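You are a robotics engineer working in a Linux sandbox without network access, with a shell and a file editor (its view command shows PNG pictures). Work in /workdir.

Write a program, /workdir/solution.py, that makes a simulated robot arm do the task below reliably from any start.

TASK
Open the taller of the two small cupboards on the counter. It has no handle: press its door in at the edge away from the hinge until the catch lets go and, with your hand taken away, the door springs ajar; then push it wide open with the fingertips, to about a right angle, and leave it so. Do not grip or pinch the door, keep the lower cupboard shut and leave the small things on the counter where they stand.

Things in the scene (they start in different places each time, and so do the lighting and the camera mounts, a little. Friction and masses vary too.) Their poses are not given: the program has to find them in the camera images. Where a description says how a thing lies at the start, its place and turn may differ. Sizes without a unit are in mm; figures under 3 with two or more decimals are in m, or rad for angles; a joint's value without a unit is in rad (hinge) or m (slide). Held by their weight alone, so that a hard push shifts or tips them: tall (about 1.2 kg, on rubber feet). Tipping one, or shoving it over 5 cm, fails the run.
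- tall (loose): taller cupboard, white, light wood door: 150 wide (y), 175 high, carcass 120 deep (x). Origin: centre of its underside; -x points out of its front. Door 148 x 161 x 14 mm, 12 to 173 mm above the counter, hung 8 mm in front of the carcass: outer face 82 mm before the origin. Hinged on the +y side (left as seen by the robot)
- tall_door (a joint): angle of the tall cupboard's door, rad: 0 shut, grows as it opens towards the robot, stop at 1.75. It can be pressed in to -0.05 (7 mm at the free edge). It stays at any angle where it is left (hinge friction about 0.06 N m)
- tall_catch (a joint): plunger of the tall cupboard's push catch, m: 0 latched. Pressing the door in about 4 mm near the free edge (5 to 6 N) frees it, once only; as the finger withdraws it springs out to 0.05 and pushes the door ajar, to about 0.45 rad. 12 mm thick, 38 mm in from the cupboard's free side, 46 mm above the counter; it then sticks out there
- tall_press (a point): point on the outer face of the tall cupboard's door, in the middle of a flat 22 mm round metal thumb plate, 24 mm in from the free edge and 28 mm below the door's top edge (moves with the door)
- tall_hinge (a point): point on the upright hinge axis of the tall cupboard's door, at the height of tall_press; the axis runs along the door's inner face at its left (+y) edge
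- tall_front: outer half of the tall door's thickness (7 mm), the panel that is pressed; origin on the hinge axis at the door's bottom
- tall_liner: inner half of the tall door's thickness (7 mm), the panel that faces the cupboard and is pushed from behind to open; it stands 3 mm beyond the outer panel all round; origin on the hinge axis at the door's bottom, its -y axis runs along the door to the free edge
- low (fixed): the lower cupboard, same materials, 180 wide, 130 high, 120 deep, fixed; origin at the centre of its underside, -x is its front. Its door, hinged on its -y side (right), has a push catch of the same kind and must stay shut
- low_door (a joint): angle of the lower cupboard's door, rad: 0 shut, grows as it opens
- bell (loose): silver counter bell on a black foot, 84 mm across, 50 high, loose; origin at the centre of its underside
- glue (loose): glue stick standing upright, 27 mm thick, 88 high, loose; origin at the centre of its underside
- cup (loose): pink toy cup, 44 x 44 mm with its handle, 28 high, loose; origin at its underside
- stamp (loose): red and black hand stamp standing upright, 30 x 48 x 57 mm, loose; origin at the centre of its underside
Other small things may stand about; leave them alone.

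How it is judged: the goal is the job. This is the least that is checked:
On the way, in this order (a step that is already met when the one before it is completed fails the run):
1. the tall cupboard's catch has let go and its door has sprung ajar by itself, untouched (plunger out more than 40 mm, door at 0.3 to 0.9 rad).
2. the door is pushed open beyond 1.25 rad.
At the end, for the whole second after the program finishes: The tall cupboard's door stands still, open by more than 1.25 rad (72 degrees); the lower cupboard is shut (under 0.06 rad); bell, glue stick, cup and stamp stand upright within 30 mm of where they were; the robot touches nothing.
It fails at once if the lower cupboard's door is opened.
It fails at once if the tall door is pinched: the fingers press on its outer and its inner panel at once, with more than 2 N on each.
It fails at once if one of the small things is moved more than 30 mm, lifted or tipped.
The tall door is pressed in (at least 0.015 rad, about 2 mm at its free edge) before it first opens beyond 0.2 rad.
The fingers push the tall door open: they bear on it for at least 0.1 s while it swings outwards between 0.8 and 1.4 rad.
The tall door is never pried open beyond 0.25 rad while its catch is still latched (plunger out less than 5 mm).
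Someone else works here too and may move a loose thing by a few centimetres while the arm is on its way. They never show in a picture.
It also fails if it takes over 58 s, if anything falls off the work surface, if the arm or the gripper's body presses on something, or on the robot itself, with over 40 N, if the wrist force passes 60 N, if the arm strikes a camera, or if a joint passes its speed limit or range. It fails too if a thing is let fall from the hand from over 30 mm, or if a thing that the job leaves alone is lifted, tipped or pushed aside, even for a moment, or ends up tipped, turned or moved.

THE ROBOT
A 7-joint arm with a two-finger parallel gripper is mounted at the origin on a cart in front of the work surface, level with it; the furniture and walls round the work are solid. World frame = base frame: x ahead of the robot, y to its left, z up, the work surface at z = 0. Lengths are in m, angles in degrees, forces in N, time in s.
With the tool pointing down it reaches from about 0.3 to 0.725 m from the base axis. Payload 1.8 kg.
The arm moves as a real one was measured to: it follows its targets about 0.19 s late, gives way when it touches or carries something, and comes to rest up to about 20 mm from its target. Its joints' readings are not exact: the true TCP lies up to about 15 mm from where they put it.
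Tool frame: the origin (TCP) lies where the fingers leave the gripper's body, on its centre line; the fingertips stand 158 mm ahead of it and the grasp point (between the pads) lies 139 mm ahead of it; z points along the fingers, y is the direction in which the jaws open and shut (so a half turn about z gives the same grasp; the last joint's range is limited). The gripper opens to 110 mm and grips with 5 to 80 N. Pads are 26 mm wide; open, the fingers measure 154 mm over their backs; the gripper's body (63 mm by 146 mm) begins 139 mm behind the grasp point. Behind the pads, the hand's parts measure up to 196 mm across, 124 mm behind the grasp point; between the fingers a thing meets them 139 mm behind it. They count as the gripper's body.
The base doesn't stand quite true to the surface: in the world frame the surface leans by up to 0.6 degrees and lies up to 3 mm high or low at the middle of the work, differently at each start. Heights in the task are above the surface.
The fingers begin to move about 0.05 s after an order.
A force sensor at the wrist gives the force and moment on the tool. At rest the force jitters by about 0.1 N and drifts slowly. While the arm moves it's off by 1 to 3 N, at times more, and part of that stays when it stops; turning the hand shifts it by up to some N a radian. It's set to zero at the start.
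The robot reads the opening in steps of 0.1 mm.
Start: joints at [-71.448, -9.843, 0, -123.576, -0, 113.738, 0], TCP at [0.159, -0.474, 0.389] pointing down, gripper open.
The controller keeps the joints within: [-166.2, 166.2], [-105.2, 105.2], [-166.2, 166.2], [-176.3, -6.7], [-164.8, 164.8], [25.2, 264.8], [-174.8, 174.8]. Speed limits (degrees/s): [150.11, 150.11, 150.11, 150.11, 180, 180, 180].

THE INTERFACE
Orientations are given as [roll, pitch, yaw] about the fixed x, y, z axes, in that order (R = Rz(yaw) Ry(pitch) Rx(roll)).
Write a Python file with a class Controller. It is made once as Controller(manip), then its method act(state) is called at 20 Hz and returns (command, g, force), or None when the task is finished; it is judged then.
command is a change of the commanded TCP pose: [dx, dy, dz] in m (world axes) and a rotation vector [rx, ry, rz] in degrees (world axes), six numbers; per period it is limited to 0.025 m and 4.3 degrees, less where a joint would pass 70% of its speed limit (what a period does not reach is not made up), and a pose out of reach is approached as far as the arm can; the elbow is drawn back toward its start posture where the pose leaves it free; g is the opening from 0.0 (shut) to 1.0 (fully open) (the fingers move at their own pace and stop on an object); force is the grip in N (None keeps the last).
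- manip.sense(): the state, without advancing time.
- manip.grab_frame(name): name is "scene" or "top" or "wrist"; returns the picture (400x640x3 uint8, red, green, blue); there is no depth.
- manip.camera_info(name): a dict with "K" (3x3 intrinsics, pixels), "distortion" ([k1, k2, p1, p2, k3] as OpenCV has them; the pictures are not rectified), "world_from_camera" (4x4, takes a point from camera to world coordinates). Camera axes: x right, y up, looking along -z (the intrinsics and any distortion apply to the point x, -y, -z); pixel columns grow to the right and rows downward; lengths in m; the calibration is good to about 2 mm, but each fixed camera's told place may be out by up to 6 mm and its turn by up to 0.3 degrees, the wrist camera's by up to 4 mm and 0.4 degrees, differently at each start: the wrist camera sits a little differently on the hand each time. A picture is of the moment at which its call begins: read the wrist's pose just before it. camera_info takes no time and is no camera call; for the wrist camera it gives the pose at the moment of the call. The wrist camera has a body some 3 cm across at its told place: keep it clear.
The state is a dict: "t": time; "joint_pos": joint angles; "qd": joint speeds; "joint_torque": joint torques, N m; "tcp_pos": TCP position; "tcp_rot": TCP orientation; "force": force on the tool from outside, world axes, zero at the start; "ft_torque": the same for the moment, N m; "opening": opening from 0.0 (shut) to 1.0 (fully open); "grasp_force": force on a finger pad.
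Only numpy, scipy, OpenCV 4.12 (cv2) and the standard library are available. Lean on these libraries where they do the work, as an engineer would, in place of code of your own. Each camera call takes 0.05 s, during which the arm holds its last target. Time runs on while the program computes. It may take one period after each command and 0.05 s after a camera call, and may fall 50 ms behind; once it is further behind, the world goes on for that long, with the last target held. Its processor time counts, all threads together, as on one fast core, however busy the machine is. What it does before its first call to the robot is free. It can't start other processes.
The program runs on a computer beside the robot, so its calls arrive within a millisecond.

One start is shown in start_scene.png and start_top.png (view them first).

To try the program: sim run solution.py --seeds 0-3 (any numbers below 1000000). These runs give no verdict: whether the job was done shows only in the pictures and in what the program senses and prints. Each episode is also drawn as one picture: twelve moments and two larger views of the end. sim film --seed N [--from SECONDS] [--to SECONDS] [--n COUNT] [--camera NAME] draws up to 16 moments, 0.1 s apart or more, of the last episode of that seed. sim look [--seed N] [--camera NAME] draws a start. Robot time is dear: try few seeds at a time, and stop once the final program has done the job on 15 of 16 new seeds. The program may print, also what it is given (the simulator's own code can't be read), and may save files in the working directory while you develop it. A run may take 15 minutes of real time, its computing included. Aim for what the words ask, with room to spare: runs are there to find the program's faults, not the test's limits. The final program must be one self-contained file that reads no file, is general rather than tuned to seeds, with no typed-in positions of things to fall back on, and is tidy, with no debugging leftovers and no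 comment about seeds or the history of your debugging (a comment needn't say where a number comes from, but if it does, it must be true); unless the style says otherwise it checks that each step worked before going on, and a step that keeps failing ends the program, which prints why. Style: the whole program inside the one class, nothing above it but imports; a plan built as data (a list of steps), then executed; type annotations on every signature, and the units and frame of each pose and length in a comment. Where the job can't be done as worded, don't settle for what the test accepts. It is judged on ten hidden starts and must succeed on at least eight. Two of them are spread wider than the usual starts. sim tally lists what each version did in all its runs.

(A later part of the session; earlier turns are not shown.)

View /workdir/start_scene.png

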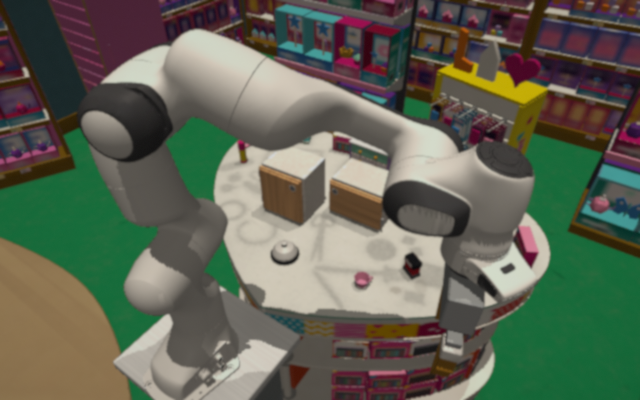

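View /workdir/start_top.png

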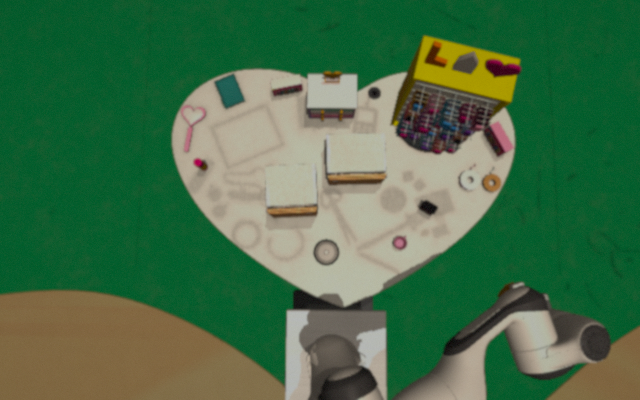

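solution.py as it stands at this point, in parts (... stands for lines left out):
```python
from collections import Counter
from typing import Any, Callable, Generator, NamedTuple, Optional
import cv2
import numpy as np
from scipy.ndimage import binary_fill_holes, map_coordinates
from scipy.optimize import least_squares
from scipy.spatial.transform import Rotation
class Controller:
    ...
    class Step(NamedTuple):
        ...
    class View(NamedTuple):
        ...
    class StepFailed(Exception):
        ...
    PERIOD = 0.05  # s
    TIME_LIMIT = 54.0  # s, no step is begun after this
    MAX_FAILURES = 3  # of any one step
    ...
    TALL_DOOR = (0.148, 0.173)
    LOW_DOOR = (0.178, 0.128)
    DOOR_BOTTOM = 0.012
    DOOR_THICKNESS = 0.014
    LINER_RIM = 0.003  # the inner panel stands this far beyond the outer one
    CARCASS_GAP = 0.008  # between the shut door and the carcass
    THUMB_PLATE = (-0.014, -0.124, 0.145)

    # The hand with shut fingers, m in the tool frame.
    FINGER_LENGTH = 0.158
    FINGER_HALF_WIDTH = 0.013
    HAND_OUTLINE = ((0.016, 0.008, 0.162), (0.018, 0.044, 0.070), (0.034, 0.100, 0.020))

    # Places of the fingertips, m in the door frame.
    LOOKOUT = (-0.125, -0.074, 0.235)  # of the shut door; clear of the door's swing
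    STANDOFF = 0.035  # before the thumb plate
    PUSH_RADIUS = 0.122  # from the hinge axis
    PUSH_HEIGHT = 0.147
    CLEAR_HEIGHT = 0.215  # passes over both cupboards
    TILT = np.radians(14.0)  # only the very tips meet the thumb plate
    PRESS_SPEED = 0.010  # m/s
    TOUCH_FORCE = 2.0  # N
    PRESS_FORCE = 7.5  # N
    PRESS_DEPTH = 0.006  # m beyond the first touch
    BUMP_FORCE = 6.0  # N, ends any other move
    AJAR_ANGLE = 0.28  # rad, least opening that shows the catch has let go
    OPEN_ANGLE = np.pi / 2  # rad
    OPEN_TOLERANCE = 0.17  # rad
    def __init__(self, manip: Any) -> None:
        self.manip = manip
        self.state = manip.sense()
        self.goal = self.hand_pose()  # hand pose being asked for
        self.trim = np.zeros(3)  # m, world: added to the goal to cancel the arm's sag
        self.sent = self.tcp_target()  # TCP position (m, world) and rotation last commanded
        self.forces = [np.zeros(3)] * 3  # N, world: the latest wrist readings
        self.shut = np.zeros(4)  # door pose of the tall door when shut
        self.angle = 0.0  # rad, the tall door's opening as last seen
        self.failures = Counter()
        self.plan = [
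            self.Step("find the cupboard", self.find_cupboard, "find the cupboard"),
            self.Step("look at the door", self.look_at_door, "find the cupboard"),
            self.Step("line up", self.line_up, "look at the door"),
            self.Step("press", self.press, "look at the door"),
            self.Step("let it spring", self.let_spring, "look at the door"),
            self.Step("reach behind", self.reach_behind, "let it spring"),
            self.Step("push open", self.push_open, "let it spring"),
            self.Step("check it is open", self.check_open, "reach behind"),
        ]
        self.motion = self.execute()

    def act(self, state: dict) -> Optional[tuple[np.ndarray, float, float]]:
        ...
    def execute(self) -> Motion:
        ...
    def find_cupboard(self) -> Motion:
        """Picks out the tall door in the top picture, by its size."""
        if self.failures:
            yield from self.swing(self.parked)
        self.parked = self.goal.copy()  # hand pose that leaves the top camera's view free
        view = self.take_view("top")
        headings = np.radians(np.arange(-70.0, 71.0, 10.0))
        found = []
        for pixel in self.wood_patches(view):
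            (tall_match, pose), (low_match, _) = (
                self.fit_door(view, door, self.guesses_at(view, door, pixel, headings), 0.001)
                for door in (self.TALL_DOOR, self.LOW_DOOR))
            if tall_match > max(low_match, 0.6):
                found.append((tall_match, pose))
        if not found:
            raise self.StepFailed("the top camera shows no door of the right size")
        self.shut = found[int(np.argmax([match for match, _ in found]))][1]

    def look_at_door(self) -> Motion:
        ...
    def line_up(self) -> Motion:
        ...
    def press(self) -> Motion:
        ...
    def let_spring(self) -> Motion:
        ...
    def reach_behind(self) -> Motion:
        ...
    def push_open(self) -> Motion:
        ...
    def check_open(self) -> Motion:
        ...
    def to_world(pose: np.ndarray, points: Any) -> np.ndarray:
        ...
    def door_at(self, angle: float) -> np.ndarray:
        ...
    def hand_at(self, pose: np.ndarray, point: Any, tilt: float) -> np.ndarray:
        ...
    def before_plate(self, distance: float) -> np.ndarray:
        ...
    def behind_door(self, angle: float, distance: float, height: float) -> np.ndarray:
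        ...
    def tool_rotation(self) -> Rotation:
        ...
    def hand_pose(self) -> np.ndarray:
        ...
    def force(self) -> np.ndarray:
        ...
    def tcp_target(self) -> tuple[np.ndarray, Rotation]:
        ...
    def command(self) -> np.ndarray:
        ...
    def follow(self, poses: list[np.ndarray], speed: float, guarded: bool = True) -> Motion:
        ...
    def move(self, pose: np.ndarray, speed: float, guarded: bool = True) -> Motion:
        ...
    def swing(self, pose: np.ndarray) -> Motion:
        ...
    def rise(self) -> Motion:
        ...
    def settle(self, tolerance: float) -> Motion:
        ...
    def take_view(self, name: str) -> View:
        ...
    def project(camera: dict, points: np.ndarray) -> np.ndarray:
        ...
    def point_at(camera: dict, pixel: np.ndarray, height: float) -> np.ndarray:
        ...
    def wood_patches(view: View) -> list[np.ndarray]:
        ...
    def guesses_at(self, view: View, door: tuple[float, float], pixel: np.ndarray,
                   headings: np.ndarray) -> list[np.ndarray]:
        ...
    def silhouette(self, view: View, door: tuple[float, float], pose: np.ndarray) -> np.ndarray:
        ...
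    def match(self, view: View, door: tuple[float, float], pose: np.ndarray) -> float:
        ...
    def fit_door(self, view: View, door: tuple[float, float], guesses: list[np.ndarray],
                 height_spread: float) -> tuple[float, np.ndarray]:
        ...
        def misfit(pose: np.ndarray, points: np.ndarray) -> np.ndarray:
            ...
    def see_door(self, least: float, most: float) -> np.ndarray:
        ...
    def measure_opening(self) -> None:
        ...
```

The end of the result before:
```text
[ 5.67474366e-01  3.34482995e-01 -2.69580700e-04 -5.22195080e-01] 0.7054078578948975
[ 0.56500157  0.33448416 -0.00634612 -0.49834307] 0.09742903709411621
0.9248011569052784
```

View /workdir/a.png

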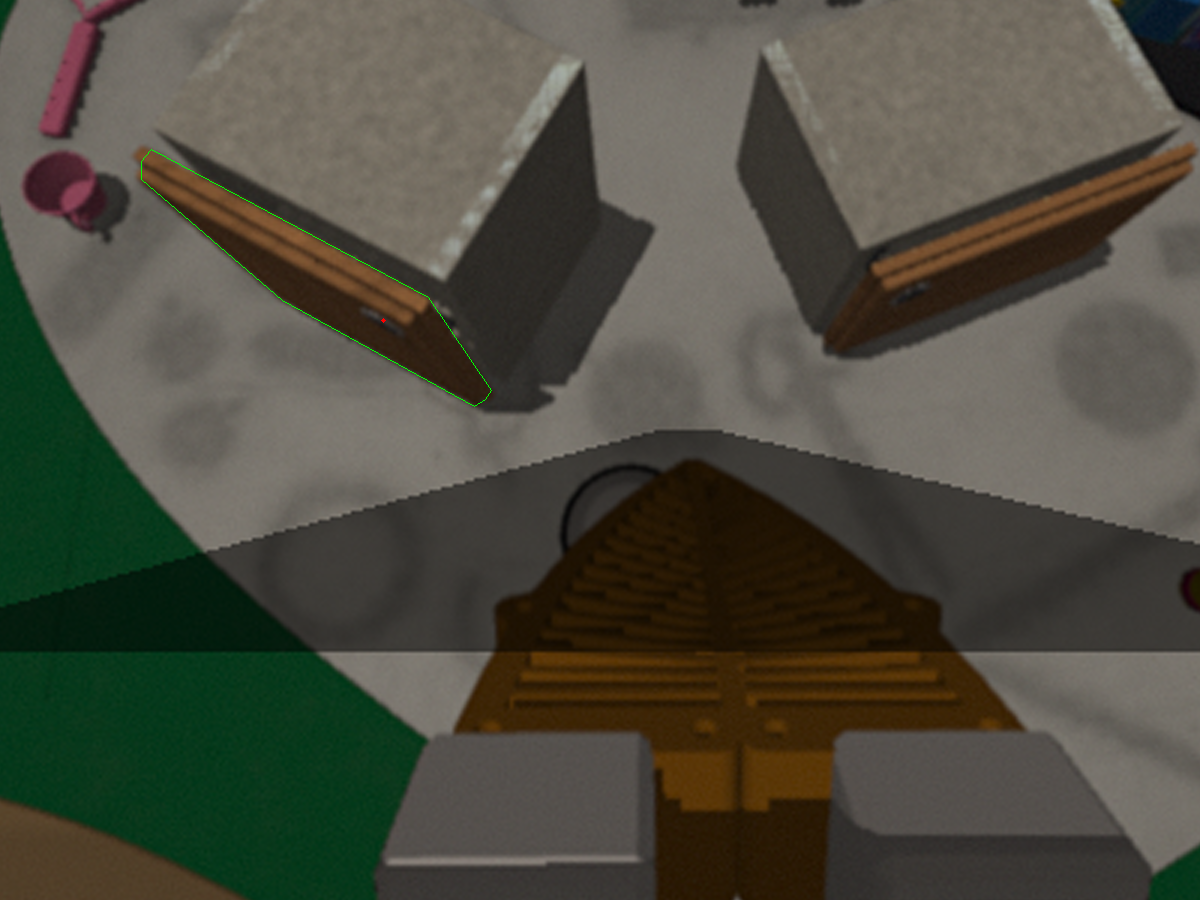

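```bash
cd /workdir; python3 - <<'E'
s=open('solution.py').read()
s=s.replace("((0.016, 0.008, 0.162), (0.018, 0.044, 0.070), (0.034, 0.100, 0.020))","((0.015, 0.008, 0.161), (0.016, 0.044, 0.075), (0.016, 0.050, -0.020))")
s=s.replace("""            yield from self.swing(self.parked)
        self.parked = self.goal.copy()  # hand pose that leaves the top camera's view free
""","""            yield from self.swing(self.parked)
""")
s=s.replace("""        self.trim = np.zeros(3)  #""","""        self.parked = self.goal.copy()  # hand pose that leaves the top camera's view free
        self.trim = np.zeros(3)  #""")
open('solution.py','w').write(s)
E
cat > show.py <<'E'
import pickle,glob,sys,numpy as np,cv2
from solution import Controller as C
np.set_printoptions(precision=1,suppress=True,linewidth=200)
def load(k): return pickle.load(open(sorted(glob.glob('d/r*'))[k],'rb'))
def sheet(ks,out='a.png',sc=1.0):
  rows=[]
  for k in ks:
    views,log=load(k); row=[]
    for v in views[:6]:
        class M:
            def sense(s): return v['st']
            def camera_info(s,n): return v['cam']
            def grab_frame(s,n): return v['im']
        c=C(M());V=c.take_view(v['n'])
        im=np.clip(v['im'][...,::-1]*(1.5 if v['n']=='wrist' else 1),0,255).astype(np.uint8);im[~V.usable]//=2
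        im=cv2.resize(im,None,fx=sc,fy=sc,interpolation=cv2.INTER_CUBIC)
        f=[f for f in v['fits'] if f[0]==c.TALL_DOOR]
        if f:
          d,m,p=max(f,key=lambda f:f[1])
          px=c.project(V.camera,c.to_world(p,c.silhouette(V,d,p)))
          cv2.polylines(im,[np.int32(((px+.5)*sc-.5)*16)],True,(0,255,0),1,cv2.LINE_8,4)
          cv2.circle(im,tuple(np.int32((c.project(V.camera,c.to_world(p,[c.THUMB_PLATE]))[0]+.5)*sc)),1,(0,0,255),-1)
        row.append(im[int(10*sc):int(290*sc),int(170*sc):int(490*sc)])
    rows.append(row)
  if len(ks)==1:
    r=rows[0]; r+=[r[0]*0]*(6-len(r)); img=np.vstack([np.hstack(r[:3]),np.hstack(r[3:])])
  else:
    n=max(map(len,rows)); img=np.vstack([np.hstack(r+[r[0]*0]*(n-len(r))) for r in rows])
  cv2.imwrite(out,img)
def trace(k,step,every=1):
    views,log=load(k)
    from scipy.spatial.transform import Rotation as Ro
    L=[l for l in log if l[0] in step]
    for n,st,g,tr,h,sh in L[::every]:
        R=Ro.from_rotvec([0,0,-sh[3]])
        print(f"{st['t']:.2f}",n,R.apply(g[:3]-sh[:3])*1000,R.apply(h[:3]-sh[:3])*1000,R.apply(st['force']),np.degrees(h[3:]-g[3:]),R.apply(tr)*1000)
E
cat solution.py wrap.py > dev.py; sim run dev.py --seeds 0; python3 -c "
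from show import *
sheet([-1],sc=2);trace(-1,['press'])"
```

```text
seed 0: ran (42.78 s, 0.92 s of it while the program computed)
  peaks (forces smoothed over 0.04 s; joint_speed as a share of its limit): {'wrist_N': 8.52, 'joint_speed': 0.35}
  printed:
    6.3 look at the door [ 0.5686  0.3275  0.0035 -0.5059] [np.float64(0.92)]
    Step 'line up' failed at 9.1 s: the wrist camera does not show the door (match 0.90).
    11.0 look at the door [ 0.5683  0.3281  0.0028 -0.5065] [np.float64(0.94)]
    Step 'line up' failed at 13.6 s: the wrist camera does not show the door (match 0.90).
    16.3 look at the door [ 0.5681  0.3278  0.0031 -0.5018] [np.float64(0.94)]
    18.8 line up [ 0.5749  0.3465 -0.028  -0.4904] [np.float64(0.86), np.float64(0.91)]
    21.0 line up [ 0.5708  0.3402 -0.0126 -0.4961] [np.float64(0.92)]
    22.2 line up [ 0.5715  0.3405 -0.0136 -0.497 ] [np.float64(0.9), np.float64(0.9)]
    29.7 let it spring [ 5.681e-01  3.281e-01  9.000e-04 -9.327e-01] [np.float64(0.95)]
    41.4 check it is open [ 5.6890e-01  3.3090e-01 -1.0000e-03 -2.0925e+00] [np.float64(0.91)]
    Done: the door stands open by 91 degrees.
seed 0 drawn, picture: /workdir/pics/film_2_0.png
1 run
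22.21 press [ -61.8 -124.6  146. ] [ -62.7 -124.5  144.7] [-0.7 -0.6 -0.6] [ 0.4 -0.3] [-3.4 -3.5  5.2]
22.31 press [ -60.1 -124.5  145.9] [ -62.8 -124.7  144.9] [-0.8 -0.4 -0.3] [ 0.4 -0.3] [-3.4 -3.5  5.2]
22.36 press [ -57.5 -124.5  145.8] [ -62.8 -124.8  145.1] [-1.1 -0.4 -0.3] [ 0.4 -0.3] [-3.4 -3.5  5.2]
22.41 press [ -54.3 -124.4  145.7] [ -62.8 -124.8  145.4] [-0.9 -0.6 -0.3] [ 0.4 -0.3] [-3.4 -3.5  5.2]
22.46 press [ -50.7 -124.3  145.5] [ -62.8 -124.7  145.5] [-1.  -0.4 -0.3] [ 0.4 -0.3] [-3.4 -3.5  5.2]
22.51 press [ -47.1 -124.2  145.4] [ -62.8 -124.7  145.5] [-1.1 -0.4 -0.3] [ 0.4 -0.3] [-3.4 -3.5  5.2]
22.56 press [ -43.8 -124.1  145.2] [ -62.5 -124.9  145.5] [-1.2 -0.3 -0.1] [ 0.4 -0.3] [-3.4 -3.5  5.2]
22.61 press [ -41.2 -124.1  145.1] [ -61.7 -125.4  145.5] [-2.1 -0.9  0.1] [ 0.3 -0.3] [-3.4 -3.5  5.2]
22.66 press [ -39.6 -124.   145. ] [ -60.3 -126.3  145.5] [-1.7 -0.5 -0.1] [ 0.1 -0.3] [-3.4 -3.5  5.2]
22.71 press [ -39. -124.  145.] [ -58.3 -127.5  145.5] [-1.  -0.3 -0.1] [-0.1 -0.3] [-3.4 -3.5  5.2]
22.76 press [ -39. -124.  145.] [ -55.9 -128.9  145.6] [-1.3 -0.8  0.2] [-0.2 -0.3] [-3.4 -3.5  5.2]
22.81 press [ -39. -124.  145.] [ -53.4 -130.2  145.8] [-1.  -0.7 -0.7] [-0.3 -0.3] [-3.4 -3.5  5.2]
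22.86 press [ -39. -124.  145.] [ -51.  -131.3  146.2] [-0.1  0.1 -0.6] [-0.4 -0.3] [-3.4 -3.5  5.2]
22.91 press [ -39. -124.  145.] [ -49.2 -132.1  146.5] [-0.8 -0.6  0.5] [-0.5 -0.3] [-3.4 -3.5  5.2]
22.96 press [ -39. -124.  145.] [ -48.1 -132.5  146.7] [-1.1 -0.8 -0.5] [-0.5 -0.3] [-3.4 -3.5  5.2]
23.01 press [ -39. -124.  145.] [ -47.6 -132.6  146.9] [-0.9 -0.8 -0.2] [-0.6 -0.3] [-3.4 -3.5  5.2]
23.06 press [ -39. -124.  145.] [ -47.5 -132.6  147. ] [-0.9 -0.9 -0. ] [-0.6 -0.3] [-2.4 -2.5  4.9]
23.11 press [ -39. -124.  145.] [ -47.5 -132.6  147. ] [-0.8 -0.8 -0.1] [-0.6 -0.3] [-1.4 -1.5  4.7]
23.16 press [ -39. -124.  145.] [ -47.5 -132.5  147. ] [-1.1 -0.7 -0.2] [-0.6 -0.3] [-0.4 -0.5  4.5]
23.21 press [ -39. -124.  145.] [ -47.4 -132.5  147.1] [-1.  -0.8 -0.3] [-0.6 -0.3] [0.6 0.6 4.2]
23.26 press [ -39. -124.  145.] [ -47.3 -132.2  147.3] [-1.1 -1.  -0. ] [-0.6 -0.2] [1.6 1.5 3.9]
23.31 press [ -39. -124.  145.] [ -47.  -131.7  147.5] [-1.3 -0.9 -0.3] [-0.6 -0.2] [2.6 2.5 3.6]
23.36 press [ -39. -124.  145.] [ -46.6 -131.   147.8] [-1.  -0.5 -0.2] [-0.6 -0.2] [3.5 3.3 3.3]
23.41 press [ -39. -124.  145.] [ -46.1 -130.2  147.9] [-1.  -0.8 -0.1] [-0.5 -0.2] [4.4 4.1 2.9]
23.46 press [ -39. -124.  145.] [ -45.4 -129.3  148. ] [-1.  -0.8  0. ] [-0.5 -0.2] [5.1 4.7 2.6]
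23.51 press [ -39. -124.  145.] [ -44.6 -128.4  147.8] [-1.5 -0.1 -0.4] [-0.5 -0.2] [5.8 5.2 2.3]
23.56 press [ -39. -124.  145.] [ -43.8 -127.6  147.6] [-0.5 -0.3 -0.3] [-0.5 -0.2] [6.4 5.7 1.9]
23.61 press [ -39. -124.  145.] [ -42.9 -126.9  147.2] [-0.6 -0.6 -0.6] [-0.5 -0.2] [6.8 6.  1.7]
23.66 press [ -39. -124.  145.] [ -42.1 -126.3  146.7] [-1.3 -1.1 -0.6] [-0.5 -0.2] [7.2 6.3 1.5]
23.71 press [ -39. -124.  145.] [ -41.3 -125.7  146.2] [-1.3 -1.1  0.2] [-0.5 -0.2] [7.5 6.5 1.3]
23.76 press [ -39. -124.  145.] [ -40.6 -125.2  145.7] [-1.1 -0.4 -0.1] [-0.5 -0.2] [7.7 6.6 1.2]
23.81 press [ -39. -124.  145.] [ -39.9 -124.8  145.3] [-0.5 -0.3 -0.5] [-0.5 -0.2] [7.8 6.7 1.2]
23.86 press [ -39. -124.  145.] [ -39.4 -124.5  144.8] [-0.7 -0.3 -0.4] [-0.5 -0.3] [7.8 6.8 1.2]
23.91 press [ -39. -124.  145.] [ -39.1 -124.2  144.5] [-0.5 -0.8 -0.5] [-0.5 -0.3] [7.8 6.8 1.3]
23.96 press [ -39. -124.  145.] [ -38.8 -123.9  144.3] [-0.5 -0.4 -0.4] [-0.5 -0.3] [7.8 6.8 1.4]
24.01 press [ -38.5 -124.   145. ] [ -38.5 -123.7  144.2] [-1.1 -0.7 -0.4] [-0.5 -0.3] [7.8 6.8 1.4]
24.06 press [ -38. -124.  145.] [ -38.4 -123.6  144.1] [-1.  -0.6 -0.7] [-0.5 -0.3] [7.8 6.8 1.4]
24.11 press [ -37.5 -124.   145. ] [ -38.3 -123.4  144.1] [-0.9 -0.3 -0.5] [-0.5 -0.3] [7.8 6.8 1.4]
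24.16 press [ -37. -124.  145.] [ -38.2 -123.3  144.2] [-1.  -0.6 -0.3] [-0.5 -0.3] [7.8 6.8 1.4]
24.21 press [ -36.5 -124.   145. ] [ -38.  -123.2  144.3] [-0.9 -0.7 -0.4] [-0.5 -0.3] [7.8 6.8 1.4]
24.26 press [ -36. -124.  145.] [ -37.7 -123.2  144.5] [-0.5 -0.5 -0.4] [-0.5 -0.3] [7.8 6.8 1.4]
24.31 press [ -35.5 -124.   145. ] [ -37.4 -123.2  144.6] [-0.7 -0.8 -0.4] [-0.5 -0.2] [7.8 6.8 1.4]
24.36 press [ -35. -124.  145.] [ -36.9 -123.2  144.7] [-1.1 -0.8 -0.2] [-0.5 -0.2] [7.8 6.8 1.4]
24.41 press [ -34.5 -124.   145. ] [ -36.5 -123.3  144.8] [-0.9 -0.8 -0.2] [-0.5 -0.2] [7.8 6.8 1.4]
24.46 press [ -34. -124.  145.] [ -36.  -123.3  144.8] [-1.1 -1.1 -0.1] [-0.5 -0.2] [7.8 6.8 1.4]
24.51 press [ -33.5 -124.   145. ] [ -35.4 -123.4  144.9] [-1.  -1.1 -0.1] [-0.5 -0.2] [7.8 6.8 1.4]
24.56 press [ -33. -124.  145.] [ -34.9 -123.4  144.8] [-1.1 -0.6  0.2] [-0.5 -0.2] [7.8 6.8 1.4]
24.61 press [ -32.5 -124.   145. ] [ -34.3 -123.5  144.9] [-0.7 -0.4  0. ] [-0.5 -0.2] [7.8 6.8 1.4]
24.66 press [ -32. -124.  145.] [ -33.8 -123.5  144.9] [-1.3 -0.4 -0.1] [-0.5 -0.2] [7.8 6.8 1.4]
24.71 press [ -31.5 -124.   145. ] [ -33.3 -123.6  144.8] [-1.3 -0.8 -0.3] [-0.5 -0.2] [7.8 6.8 1.4]
24.76 press [ -31. -124.  145.] [ -32.8 -123.6  144.8] [-1.4 -0.9 -0.4] [-0.5 -0.2] [7.8 6.8 1.4]
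24.81 press [ -30.5 -124.   145. ] [ -32.3 -123.6  144.8] [-1.6 -0.6 -0.2] [-0.5 -0.2] [7.8 6.8 1.4]
24.86 press [ -30. -124.  145.] [ -31.8 -123.6  144.8] [-0.9 -0.4 -0.4] [-0.5 -0.2] [7.8 6.8 1.4]
24.91 press [ -29.5 -124.   145. ] [ -31.3 -123.7  144.8] [-1.4 -0.5 -0.4] [-0.5 -0.2] [7.8 6.8 1.4]
24.96 press [ -29. -124.  145.] [ -30.8 -123.7  144.8] [-1.2 -0.5 -0.4] [-0.5 -0.2] [7.8 6.8 1.4]
25.01 press [ -28.5 -124.   145. ] [ -30.3 -123.7  144.8] [-1.  -1.1 -0.3] [-0.5 -0.2] [7.8 6.8 1.4]
25.06 press [ -28. -124.  145.] [ -29.8 -123.7  144.8] [-0.8 -0.6 -0.5] [-0.5 -0.2] [7.8 6.8 1.4]
25.11 press [ -27.5 -124.   145. ] [ -29.3 -123.7  144.8] [-1.  -0.7 -0.7] [-0.5 -0.2] [7.8 6.8 1.4]
25.16 press [ -27. -124.  145.] [ -28.7 -123.7  144.8] [-0.9 -1.  -0.2] [-0.5 -0.2] [7.8 6.8 1.4]
25.21 press [ -26.5 -124.   145. ] [ -28.2 -123.8  144.9] [-0.6 -0.7 -0.2] [-0.5 -0.2] [7.8 6.8 1.4]
25.26 press [ -26. -124.  145.] [ -27.7 -123.8  144.9] [-0.7 -1.  -0.3] [-0.5 -0.2] [7.8 6.8 1.4]
25.31 press [ -25.5 -124.   145. ] [ -27.2 -123.8  144.9] [-1.  -0.8 -0.1] [-0.5 -0.2] [7.8 6.8 1.4]
25.36 press [ -25. -124.  145.] [ -26.7 -123.8  144.9] [-1.2 -0.8 -0.2] [-0.5 -0.2] [7.8 6.8 1.4]
25.41 press [ -24.5 -124.   145. ] [ -26.2 -123.8  144.9] [-1.3 -0.3 -0.4] [-0.5 -0.2] [7.8 6.8 1.4]
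25.46 press [ -24. -124.  145.] [ -25.8 -123.8  144.9] [-1.9 -0.6 -0.3] [-0.5 -0.2] [7.8 6.8 1.4]
25.51 press [ -23.5 -124.   145. ] [ -25.6 -123.8  144.8] [-1.9 -0.9  0.2] [-0.5 -0.2] [7.8 6.8 1.4]
25.56 press [ -23. -124.  145.] [ -25.6 -123.8  144.7] [-2.4 -0.8  0.3] [-0.4 -0.2] [7.8 6.8 1.4]
25.61 press [ -22.5 -124.   145. ] [ -25.6 -123.7  144.7] [-2.2 -1.   0.3] [-0.4 -0.2] [7.8 6.8 1.4]
25.66 press [ -22. -124.  145.] [ -25.5 -123.7  144.7] [-2.6 -1.   0.3] [-0.4 -0.2] [7.8 6.8 1.4]
25.71 press [ -21.5 -124.   145. ] [ -25.4 -123.8  144.7] [-2.9 -1.2  0.5] [-0.4 -0.2] [7.8 6.8 1.4]
25.76 press [ -21. -124.  145.] [ -25.3 -123.8  144.7] [-3.1 -1.   0.7] [-0.4 -0.2] [7.8 6.8 1.4]
25.81 press [ -20.5 -124.   145. ] [ -25.2 -123.8  144.7] [-3.2 -1.2  0.7] [-0.4 -0.2] [7.8 6.8 1.4]
25.86 press [ -20. -124.  145.] [ -25.1 -123.8  144.7] [-3.5 -1.1  0.8] [-0.4 -0.2] [7.8 6.8 1.4]
25.91 press [ -19.5 -124.   145. ] [ -25.  -123.8  144.7] [-3.8 -1.3  1. ] [-0.3 -0.2] [7.8 6.8 1.4]
25.96 press [ -19. -124.  145.] [ -24.9 -123.8  144.7] [-4.  -1.5  1.1] [-0.3 -0.2] [7.8 6.8 1.4]
26.01 press [ -18.5 -124.   145. ] [ -24.8 -123.8  144.7] [-4.2 -1.5  1.2] [-0.3 -0.2] [7.8 6.8 1.4]
26.06 press [ -18. -124.  145.] [ -24.7 -123.8  144.7] [-4.5 -1.6  1.4] [-0.3 -0.2] [7.8 6.8 1.4]
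26.11 press [ -17.5 -124.   145. ] [ -24.6 -123.8  144.7] [-4.5 -1.5  1.5] [-0.3 -0.2] [7.8 6.8 1.4]
26.16 press [ -17. -124.  145.] [ -24.5 -123.8  144.7] [-4.7 -1.7  1.1] [-0.3 -0.2] [7.8 6.8 1.4]
26.21 press [ -16.5 -124.   145. ] [ -24.4 -123.8  144.7] [-5.1 -1.8  1.4] [-0.2 -0.2] [7.8 6.8 1.4]
26.26 press [ -16. -124.  145.] [ -24.3 -123.8  144.7] [-5.4 -1.8  1.5] [-0.2 -0.2] [7.8 6.8 1.4]
26.31 press [ -15.5 -124.   145. ] [ -24.2 -123.8  144.7] [-5.6 -1.8  1.4] [-0.2 -0.2] [7.8 6.8 1.4]
26.36 press [ -15. -124.  145.] [ -24.2 -123.9  144.7] [-5.8 -2.   1.7] [-0.2 -0.2] [7.8 6.8 1.4]
26.41 press [ -14.5 -124.   145. ] [ -24.  -123.9  144.7] [-6.  -2.   1.7] [-0.2 -0.2] [7.8 6.8 1.4]
26.46 press [ -14. -124.  145.] [ -24.  -123.9  144.7] [-6.5 -2.   2. ] [-0.2 -0.2] [7.8 6.8 1.4]
26.51 press [ -13.5 -124.   145. ] [ -23.9 -123.9  144.7] [-6.6 -2.   2. ] [-0.1 -0.2] [7.8 6.8 1.4]
26.56 press [ -13. -124.  145.] [ -23.8 -123.9  144.7] [-7. -2.  2.] [-0.1 -0.2] [7.8 6.8 1.4]
26.61 press [ -12.5 -124.   145. ] [ -23.6 -123.9  144.7] [-7.1 -2.2  2.2] [-0.1 -0.2] [7.8 6.8 1.4]
26.66 press [ -12. -124.  145.] [ -23.5 -123.9  144.7] [-7.6 -2.1  2.4] [-0.1 -0.2] [7.8 6.8 1.4]
26.71 press [ -11.5 -124.   145. ] [ -23.4 -123.9  144.7] [-7.6 -2.4  2.1] [-0.1 -0.2] [7.8 6.8 1.4]
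26.76 press [ -11. -124.  145.] [ -23.3 -123.9  144.7] [-7.7 -2.6  2.2] [-0.1 -0.2] [7.8 6.8 1.4]
26.81 press [ -10.5 -124.   145. ] [ -23.2 -123.9  144.7] [-7.8 -2.7  2.3] [-0.1 -0.2] [7.8 6.8 1.4]
26.86 press [ -10. -124.  145.] [ -23.  -124.   144.7] [-8.  -2.6  2.3] [-0.1 -0.2] [7.8 6.8 1.4]
26.91 press [  -9.5 -124.   145. ] [ -22.7 -124.   144.7] [-8.  -2.3  2.1] [-0.1 -0.2] [7.8 6.8 1.4]
26.96 press [  -9. -124.  145.] [ -22.3 -124.1  144.7] [-7.8 -2.7  2.5] [-0.1 -0.2] [7.8 6.8 1.4]
27.01 press [  -8.5 -124.   145. ] [ -22.  -124.1  144.7] [-7.8 -2.8  2.4] [-0.  -0.2] [7.8 6.8 1.4]
27.06 press [  -8. -124.  145.] [ -21.5 -124.1  144.7] [-7.5 -2.4  2.4] [-0.  -0.2] [7.8 6.8 1.4]
27.11 press [  -7.5 -124.   145. ] [ -21.  -124.2  144.7] [-7.2 -1.9  1.9] [-0.  -0.2] [7.8 6.8 1.4]
27.16 press [  -7. -124.  145.] [ -20.4 -124.3  144.7] [-7.2 -2.7  2.1] [-0.  -0.2] [7.8 6.8 1.4]
27.21 press [  -6.5 -124.   145. ] [ -19.6 -124.4  144.7] [-7.1 -2.4  1.8] [-0.1 -0.2] [7.8 6.8 1.4]
27.26 press [  -8.6 -124.   145. ] [ -18.7 -124.5  144.7] [-7.  -1.9  1.6] [-0.1 -0.2] [7.8 6.8 1.4]
27.31 press [ -14.9 -124.   145. ] [ -18.1 -124.5  144.7] [-8.7 -2.5  2.9] [-0.1 -0.2] [7.8 6.8 1.4]
27.36 press [ -24.7 -124.   145. ] [ -18.2 -124.4  144.6] [-8.4 -2.9  2.5] [-0.1 -0.3] [7.8 6.8 1.4]
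27.41 press [ -37.3 -124.   145. ] [ -18.3 -124.4  144.6] [-8.1 -3.2  2.8] [-0.1 -0.3] [7.8 6.8 1.4]
27.46 press [ -51.7 -124.   145. ] [ -18.4 -124.3  144.6] [-7.  -3.3  2.5] [-0.1 -0.3] [7.8 6.8 1.4]
27.51 press [ -66.8 -124.   145. ] [ -19.3 -124.   144.4] [-3.8 -2.3  2.2] [ 0.  -0.3] [7.8 6.8 1.4]
27.56 press [ -81.2 -124.   145. ] [ -21.8 -123.2  143.7] [-2.4 -2.3  1.1] [ 0.2 -0.4] [7.8 6.8 1.4]
27.61 press [ -93.8 -124.   145. ] [ -26.7 -121.7  142.6] [-0.5 -1.3  1.6] [ 0.3 -0.4] [7.8 6.8 1.4]
27.66 press [-103.6 -124.   145. ] [ -34.6 -119.4  141.3] [ 0.2 -0.4  0.2] [ 0.3 -0.5] [7.8 6.8 1.4]
27.71 press [-109.9 -124.   145. ] [ -45.1 -116.6  140. ] [-0.2 -0.7 -0. ] [ 0.4 -0.6] [7.8 6.8 1.4]
27.76 press [-112. -124.  145.] [ -57.5 -113.5  139. ] [-0.9  0.4  0.9] [ 0.5 -0.6] [7.8 6.8 1.4]
```

View /workdir/a.png

View /workdir/pics/film_2_0.png

```bash
cd /workdir; python3 -c "
from show import *
trace(-1,['reach behind','push open'],4)"
```

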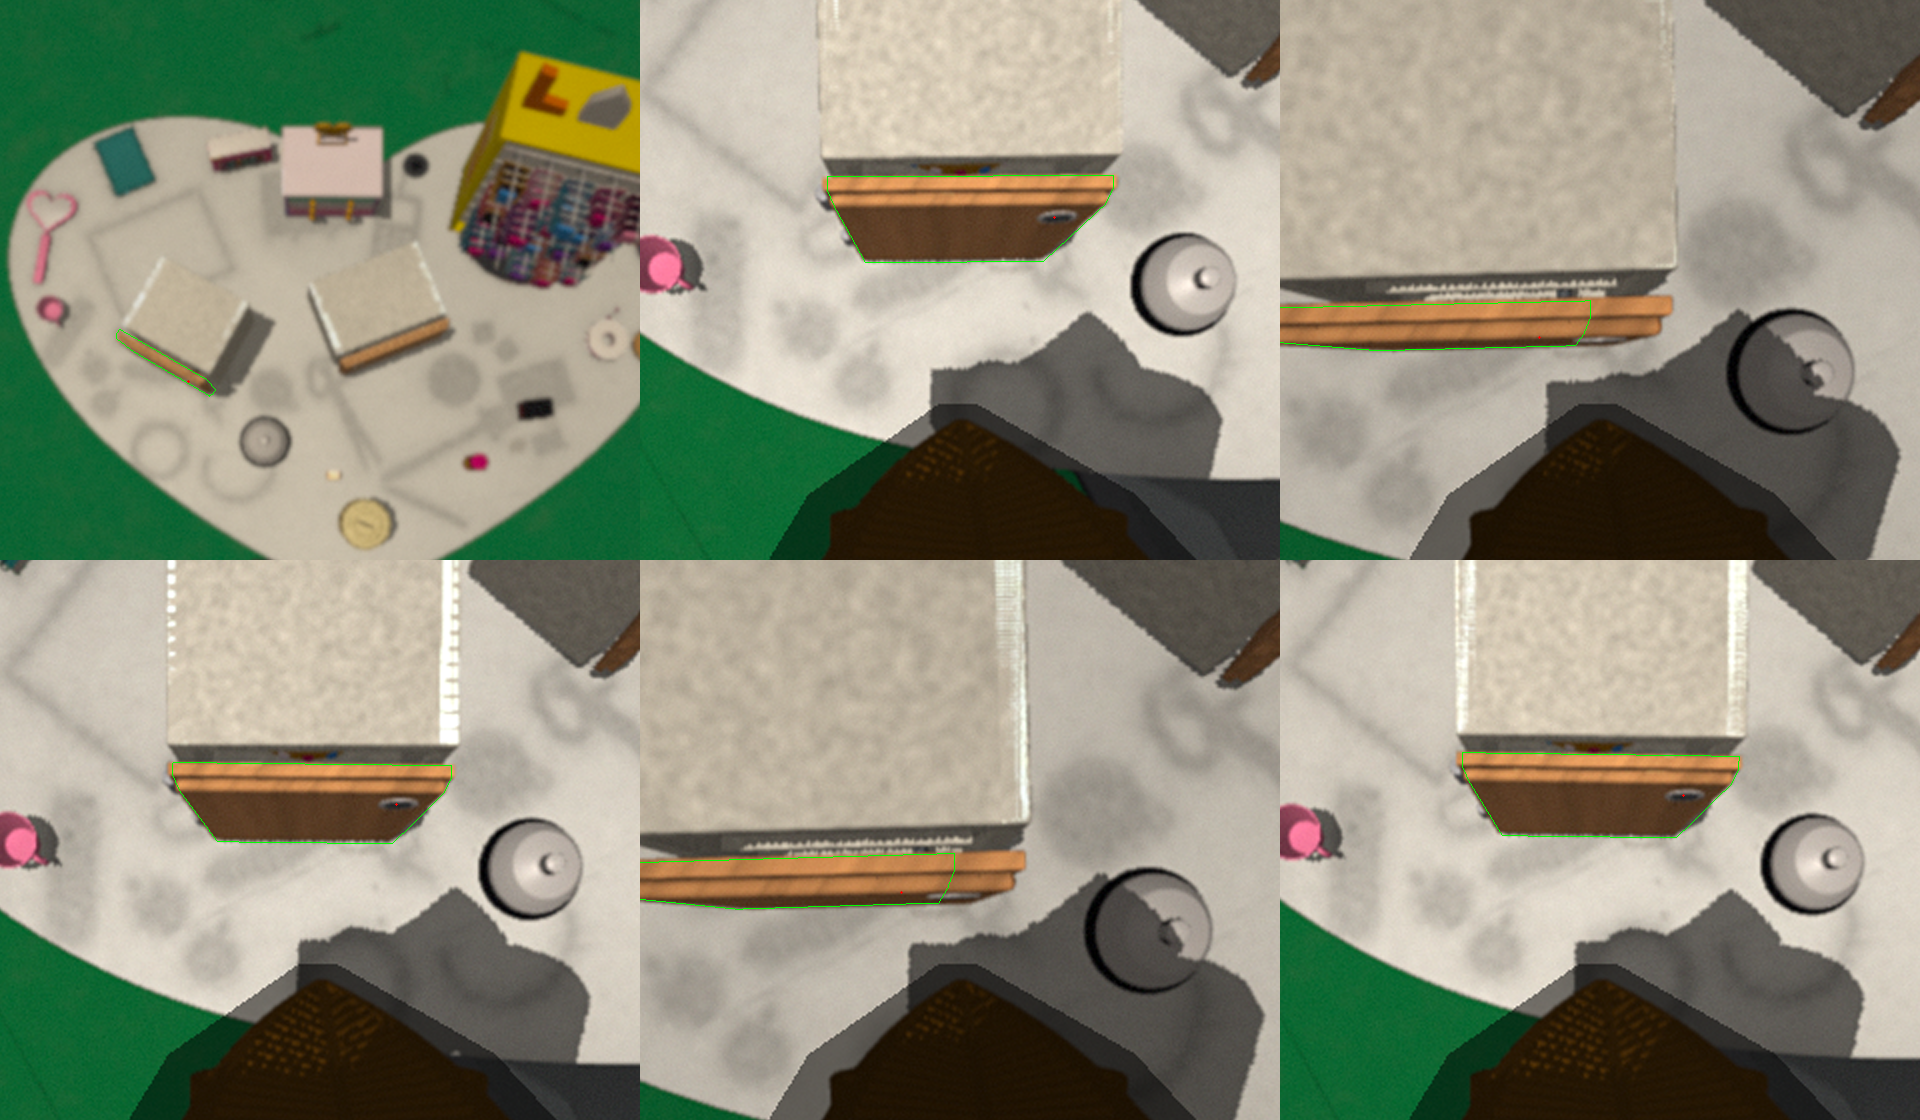

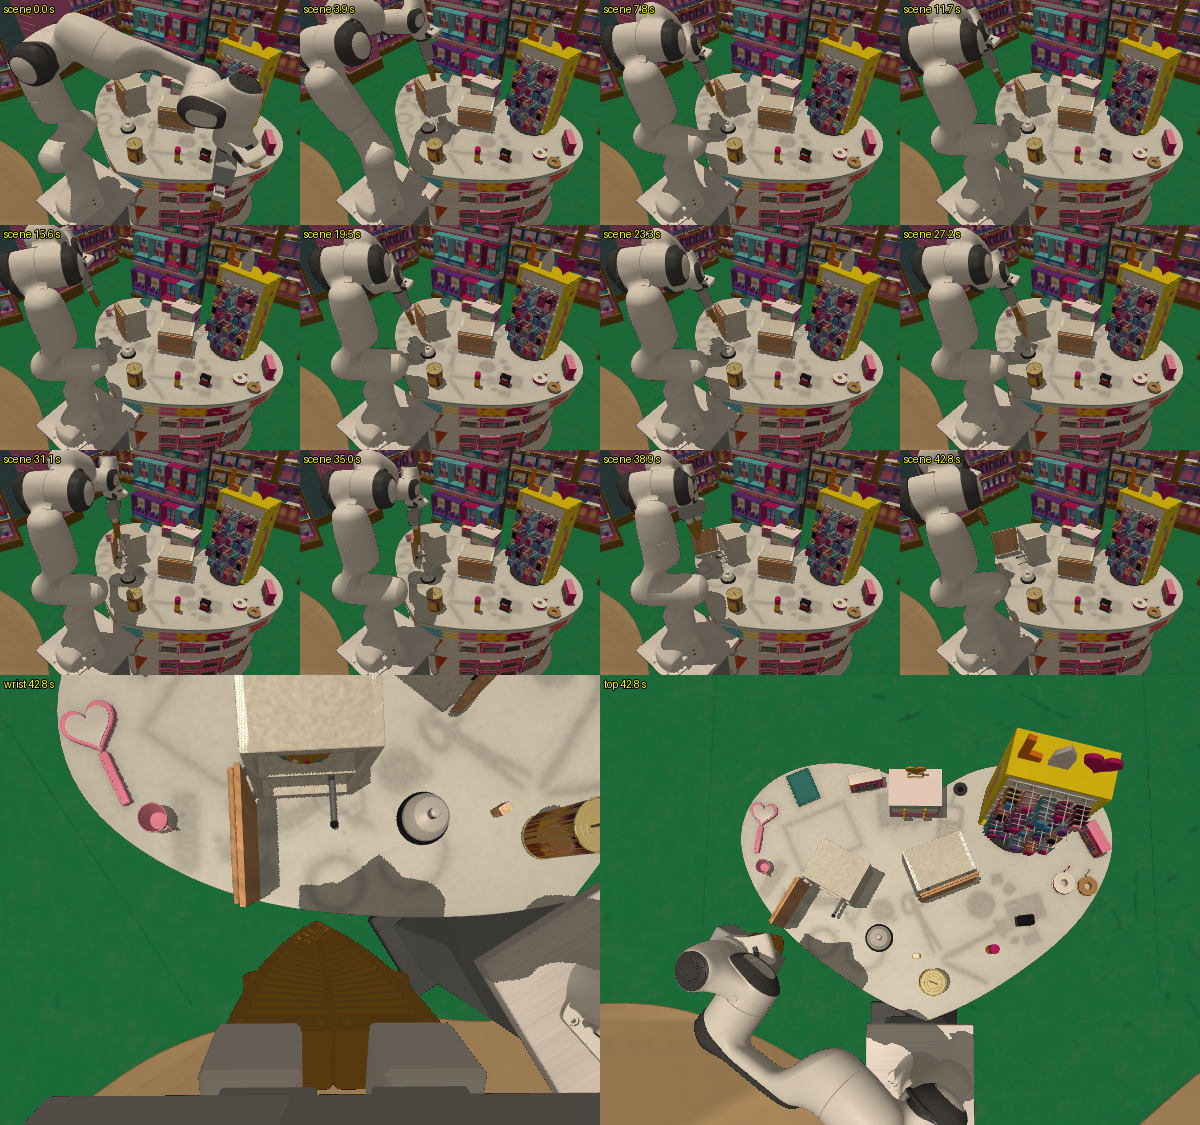

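```text
29.66 reach behind [-127.2  -62.   220.5] [-127.8  -57.   218.7] [-0.8 -0.6 -0.7] [1.2 0.9] [-7.4 -1.6  2.4]
29.91 reach behind [-109.7  -72.5  219.5] [-128.1  -58.6  218.4] [-1.3  0.1 -0.9] [5.2 3.2] [-7.4 -1.6  2.4]
30.11 reach behind [-76.9 -92.  217.8] [-119.1  -68.9  216.1] [-3.3 -0.9  0.6] [9.9 5.7] [-7.4 -1.6  2.4]
30.31 reach behind [ -44.1 -111.6  216. ] [-88.7 -91.9 214.6] [-0.7  0.9 -0.1] [10.   6.4] [-7.4 -1.6  2.4]
30.51 reach behind [ -26.7 -122.   215. ] [ -51.5 -116.8  215.8] [ 0.4 -0.8 -0.3] [5.7 4.5] [-7.4 -1.6  2.4]
30.71 reach behind [ -25.9 -122.5  204.5] [ -28.8 -130.9  214.7] [ 0.  -1.4  0.3] [0.8 1.9] [-7.4 -1.6  2.4]
30.91 reach behind [ -25.9 -122.5  188. ] [ -28.7 -132.1  208.9] [-0.1 -0.4  1. ] [0.  1.2] [-7.4 -1.6  2.4]
31.11 reach behind [ -25.9 -122.5  188. ] [ -32.2 -133.5  194.2] [-0.6 -0.6 -0.6] [0.1 0.9] [-7.4 -1.6  2.4]
31.31 reach behind [ -25.9 -122.5  188. ] [ -33.  -133.2  188.6] [-0.2  0.2 -0.5] [0.2 0.9] [-5.7  1.   2.3]
31.51 reach behind [ -25.9 -122.5  188. ] [ -33.2 -132.1  188.8] [-0.7 -0.2  0.3] [0.2 0.9] [-2.2  5.8  2. ]
31.71 reach behind [ -25.9 -122.5  188. ] [ -32.1 -130.2  188.9] [-1.1 -0.4 -0. ] [0.2 0.9] [1.  9.9 1.5]
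31.91 reach behind [ -25.9 -122.5  188. ] [ -29.  -126.4  188.7] [-0.4 -0.4 -0.2] [0.1 0.9] [ 3.1 12.5  1.1]
32.11 reach behind [ -25.9 -122.5  188. ] [ -26.2 -123.   187.6] [-0.6  0.  -0.1] [0.1 0.9] [ 3.7 13.3  1.1]
32.31 reach behind [ -25.9 -122.5  187.8] [ -24.8 -121.2  187. ] [-0.1 -0.2 -0.4] [0.  0.9] [ 3.5 13.1  1.4]
32.51 reach behind [ -25.9 -122.5  182.5] [ -24.6 -120.9  187.2] [-0.7 -0.1  0.1] [0. 1.] [ 3.5 13.1  1.4]
32.71 reach behind [ -25.9 -122.5  172.1] [ -24.5 -120.6  185.3] [-0.3 -0.3  0.7] [0.  0.9] [ 3.5 13.1  1.4]
32.91 reach behind [ -25.9 -122.5  160. ] [ -23.  -118.5  177.6] [-0.  -0.2  0.1] [0. 1.] [ 3.5 13.1  1.4]
33.11 reach behind [ -25.9 -122.5  150.6] [ -22.4 -117.8  164.7] [-0.1  0.8  0. ] [0.  0.9] [ 3.5 13.1  1.4]
33.31 reach behind [ -25.9 -122.5  147. ] [ -22.5 -117.9  153.5] [-0.5  0.5 -0.4] [0.1 0.9] [ 3.5 13.1  1.4]
33.51 reach behind [ -25.9 -122.5  147. ] [ -22.6 -118.1  148.6] [-0.8 -0.1 -0.1] [0.1 0.9] [ 3.5 13.1  1.4]
33.71 reach behind [ -25.9 -122.5  147. ] [ -22.4 -117.9  148.4] [-0.5 -0.1  0. ] [0.1 0.9] [ 2.7 12.   1. ]
33.91 reach behind [ -25.9 -122.5  147. ] [ -22.6 -118.   148.2] [-0.3 -0.2  0.4] [0.1 0.9] [1.  9.8 0.4]
34.11 reach behind [ -25.9 -122.5  147. ] [ -23.4 -118.9  146.4] [-0.4 -0.   0.3] [0.1 0.9] [-0.4  7.9  0.3]
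34.31 reach behind [ -25.9 -122.5  147. ] [ -24.2 -120.   144.5] [-0.6 -0.2 -0.2] [0.1 0.9] [-1.4  6.5  1.2]
34.51 push open [ -27. -122.  147.] [ -24.7 -120.6  143.8] [-0.3 -0.2  0.2] [0.3 0.8] [-1.4  6.5  1.2]
34.71 push open [ -30.1 -120.7  147. ] [ -25.2 -120.4  143.9] [-0.3 -0.3  0.3] [1.1 0.8] [-1.4  6.5  1.2]
34.91 push open [ -35.3 -118.4  147. ] [ -27.7 -119.3  144. ] [-0.9 -0.1  0.1] [2.1 0.7] [-1.4  6.5  1.2]
35.11 push open [ -42.3 -115.4  147. ] [ -32.1 -117.4  144. ] [ 0.5 -0.2 -0. ] [2.7 0.8] [-1.4  6.5  1.2]
35.31 push open [ -50.9 -111.6  147. ] [ -38.3 -114.8  144. ] [-1.  -0.7  1.3] [3.2 0.8] [-1.4  6.5  1.2]
35.51 push open [ -58.7 -107.7  147. ] [ -44.9 -112.   144. ] [ 0.3 -1.   0.9] [5.1 0.8] [-1.4  6.5  1.2]
35.71 push open [ -67.  -102.8  147. ] [ -52.3 -108.6  144. ] [-0.  -0.4 -0.2] [6.1 0.9] [-1.4  6.5  1.2]
35.91 push open [-75.5 -96.7 147. ] [ -60.8 -103.9  144.1] [ 0.7 -0.8  0.2] [6.7 1.1] [-1.4  6.5  1.2]
36.11 push open [-83.8 -89.6 147. ] [-69.6 -98.4 144.2] [ 0.5 -0.7  0.3] [7.  1.2] [-1.4  6.5  1.2]
36.31 push open [-91.6 -81.6 147. ] [-78.7 -92.9 144.2] [ 1.2 -1.1 -0.1] [7.2 1.3] [-1.4  6.5  1.2]
36.51 push open [-98.6 -73.1 147. ] [-87.9 -87.6 144.2] [ 2.2  0.  -0.3] [7.2 1.4] [-1.4  6.5  1.2]
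36.71 push open [-104.5  -64.2  147. ] [-96.4 -81.9 145.1] [ 0.9 -0.7 -0.9] [7.  1.5] [-1.4  6.5  1.2]
36.91 push open [-109.5  -55.4  147. ] [-103.3  -74.6  146.7] [ 1.5 -0.3 -1. ] [6.7 1.4] [-1.4  6.5  1.2]
37.11 push open [-113.3  -47.1  147. ] [-108.7  -65.7  146.7] [ 0.9 -1.6  0.4] [6.2 1.3] [-1.4  6.5  1.2]
37.31 push open [-117.1  -36.7  147. ] [-112.7  -56.1  146.4] [ 1.4 -1.2  0.1] [2.  1.1] [-1.4  6.5  1.2]
37.51 push open [-119.5  -27.7  147. ] [-116.1  -45.3  146.3] [ 1.2 -1.7 -0.3] [0.4 0.9] [-1.4  6.5  1.2]
37.71 push open [-120.9  -20.6  147. ] [-118.1  -34.8  146. ] [ 1.  -1.   0.6] [0.2 0.7] [-1.4  6.5  1.2]
37.91 push open [-121.7  -15.8  147. ] [-119.   -25.7  145.9] [ 0.9 -1.4  1.3] [0.4 0.4] [-1.4  6.5  1.2]
38.11 push open [-122.   -13.3  147. ] [-119.4  -19.3  145.9] [ 1.  -0.9  0.9] [0.5 0.3] [-1.4  6.5  1.2]
38.31 push open [-122.  -13.  147.] [-119.6  -15.7  145.6] [ 1.1 -0.4  0.3] [0.6 0.3] [-1.4  6.5  1.2]
38.51 push open [-122.  -13.  147.] [-119.9  -14.5  145.4] [ 1.1 -0.7  0.4] [0.7 0.3] [-1.4  6.5  1.2]
38.71 push open [-122.   -19.6  147. ] [-120.2  -14.3  145.4] [ 1.1 -0.4  0.1] [1.  0.3] [-1.6  6.7  1.4]
38.91 push open [-122.  -30.  147.] [-120.2  -14.8  145.2] [ 0.8 -0.   0.5] [1.2 0.3] [-1.6  6.7  1.4]
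39.11 push open [-122.   -30.   159.8] [-119.   -19.   142.5] [ 0.4  0.2 -0.7] [1.  0.7] [-1.6  6.7  1.4]
39.31 push open [-122.   -30.   188.6] [-118.5  -21.6  147.8] [ 0.3  0.1 -1.5] [0.8 0.7] [-1.6  6.7  1.4]
39.51 push open [-122.   -30.   211.6] [-119.   -24.2  173. ] [-0.3 -0.5 -1. ] [0.8 0.8] [-1.6  6.7  1.4]
```

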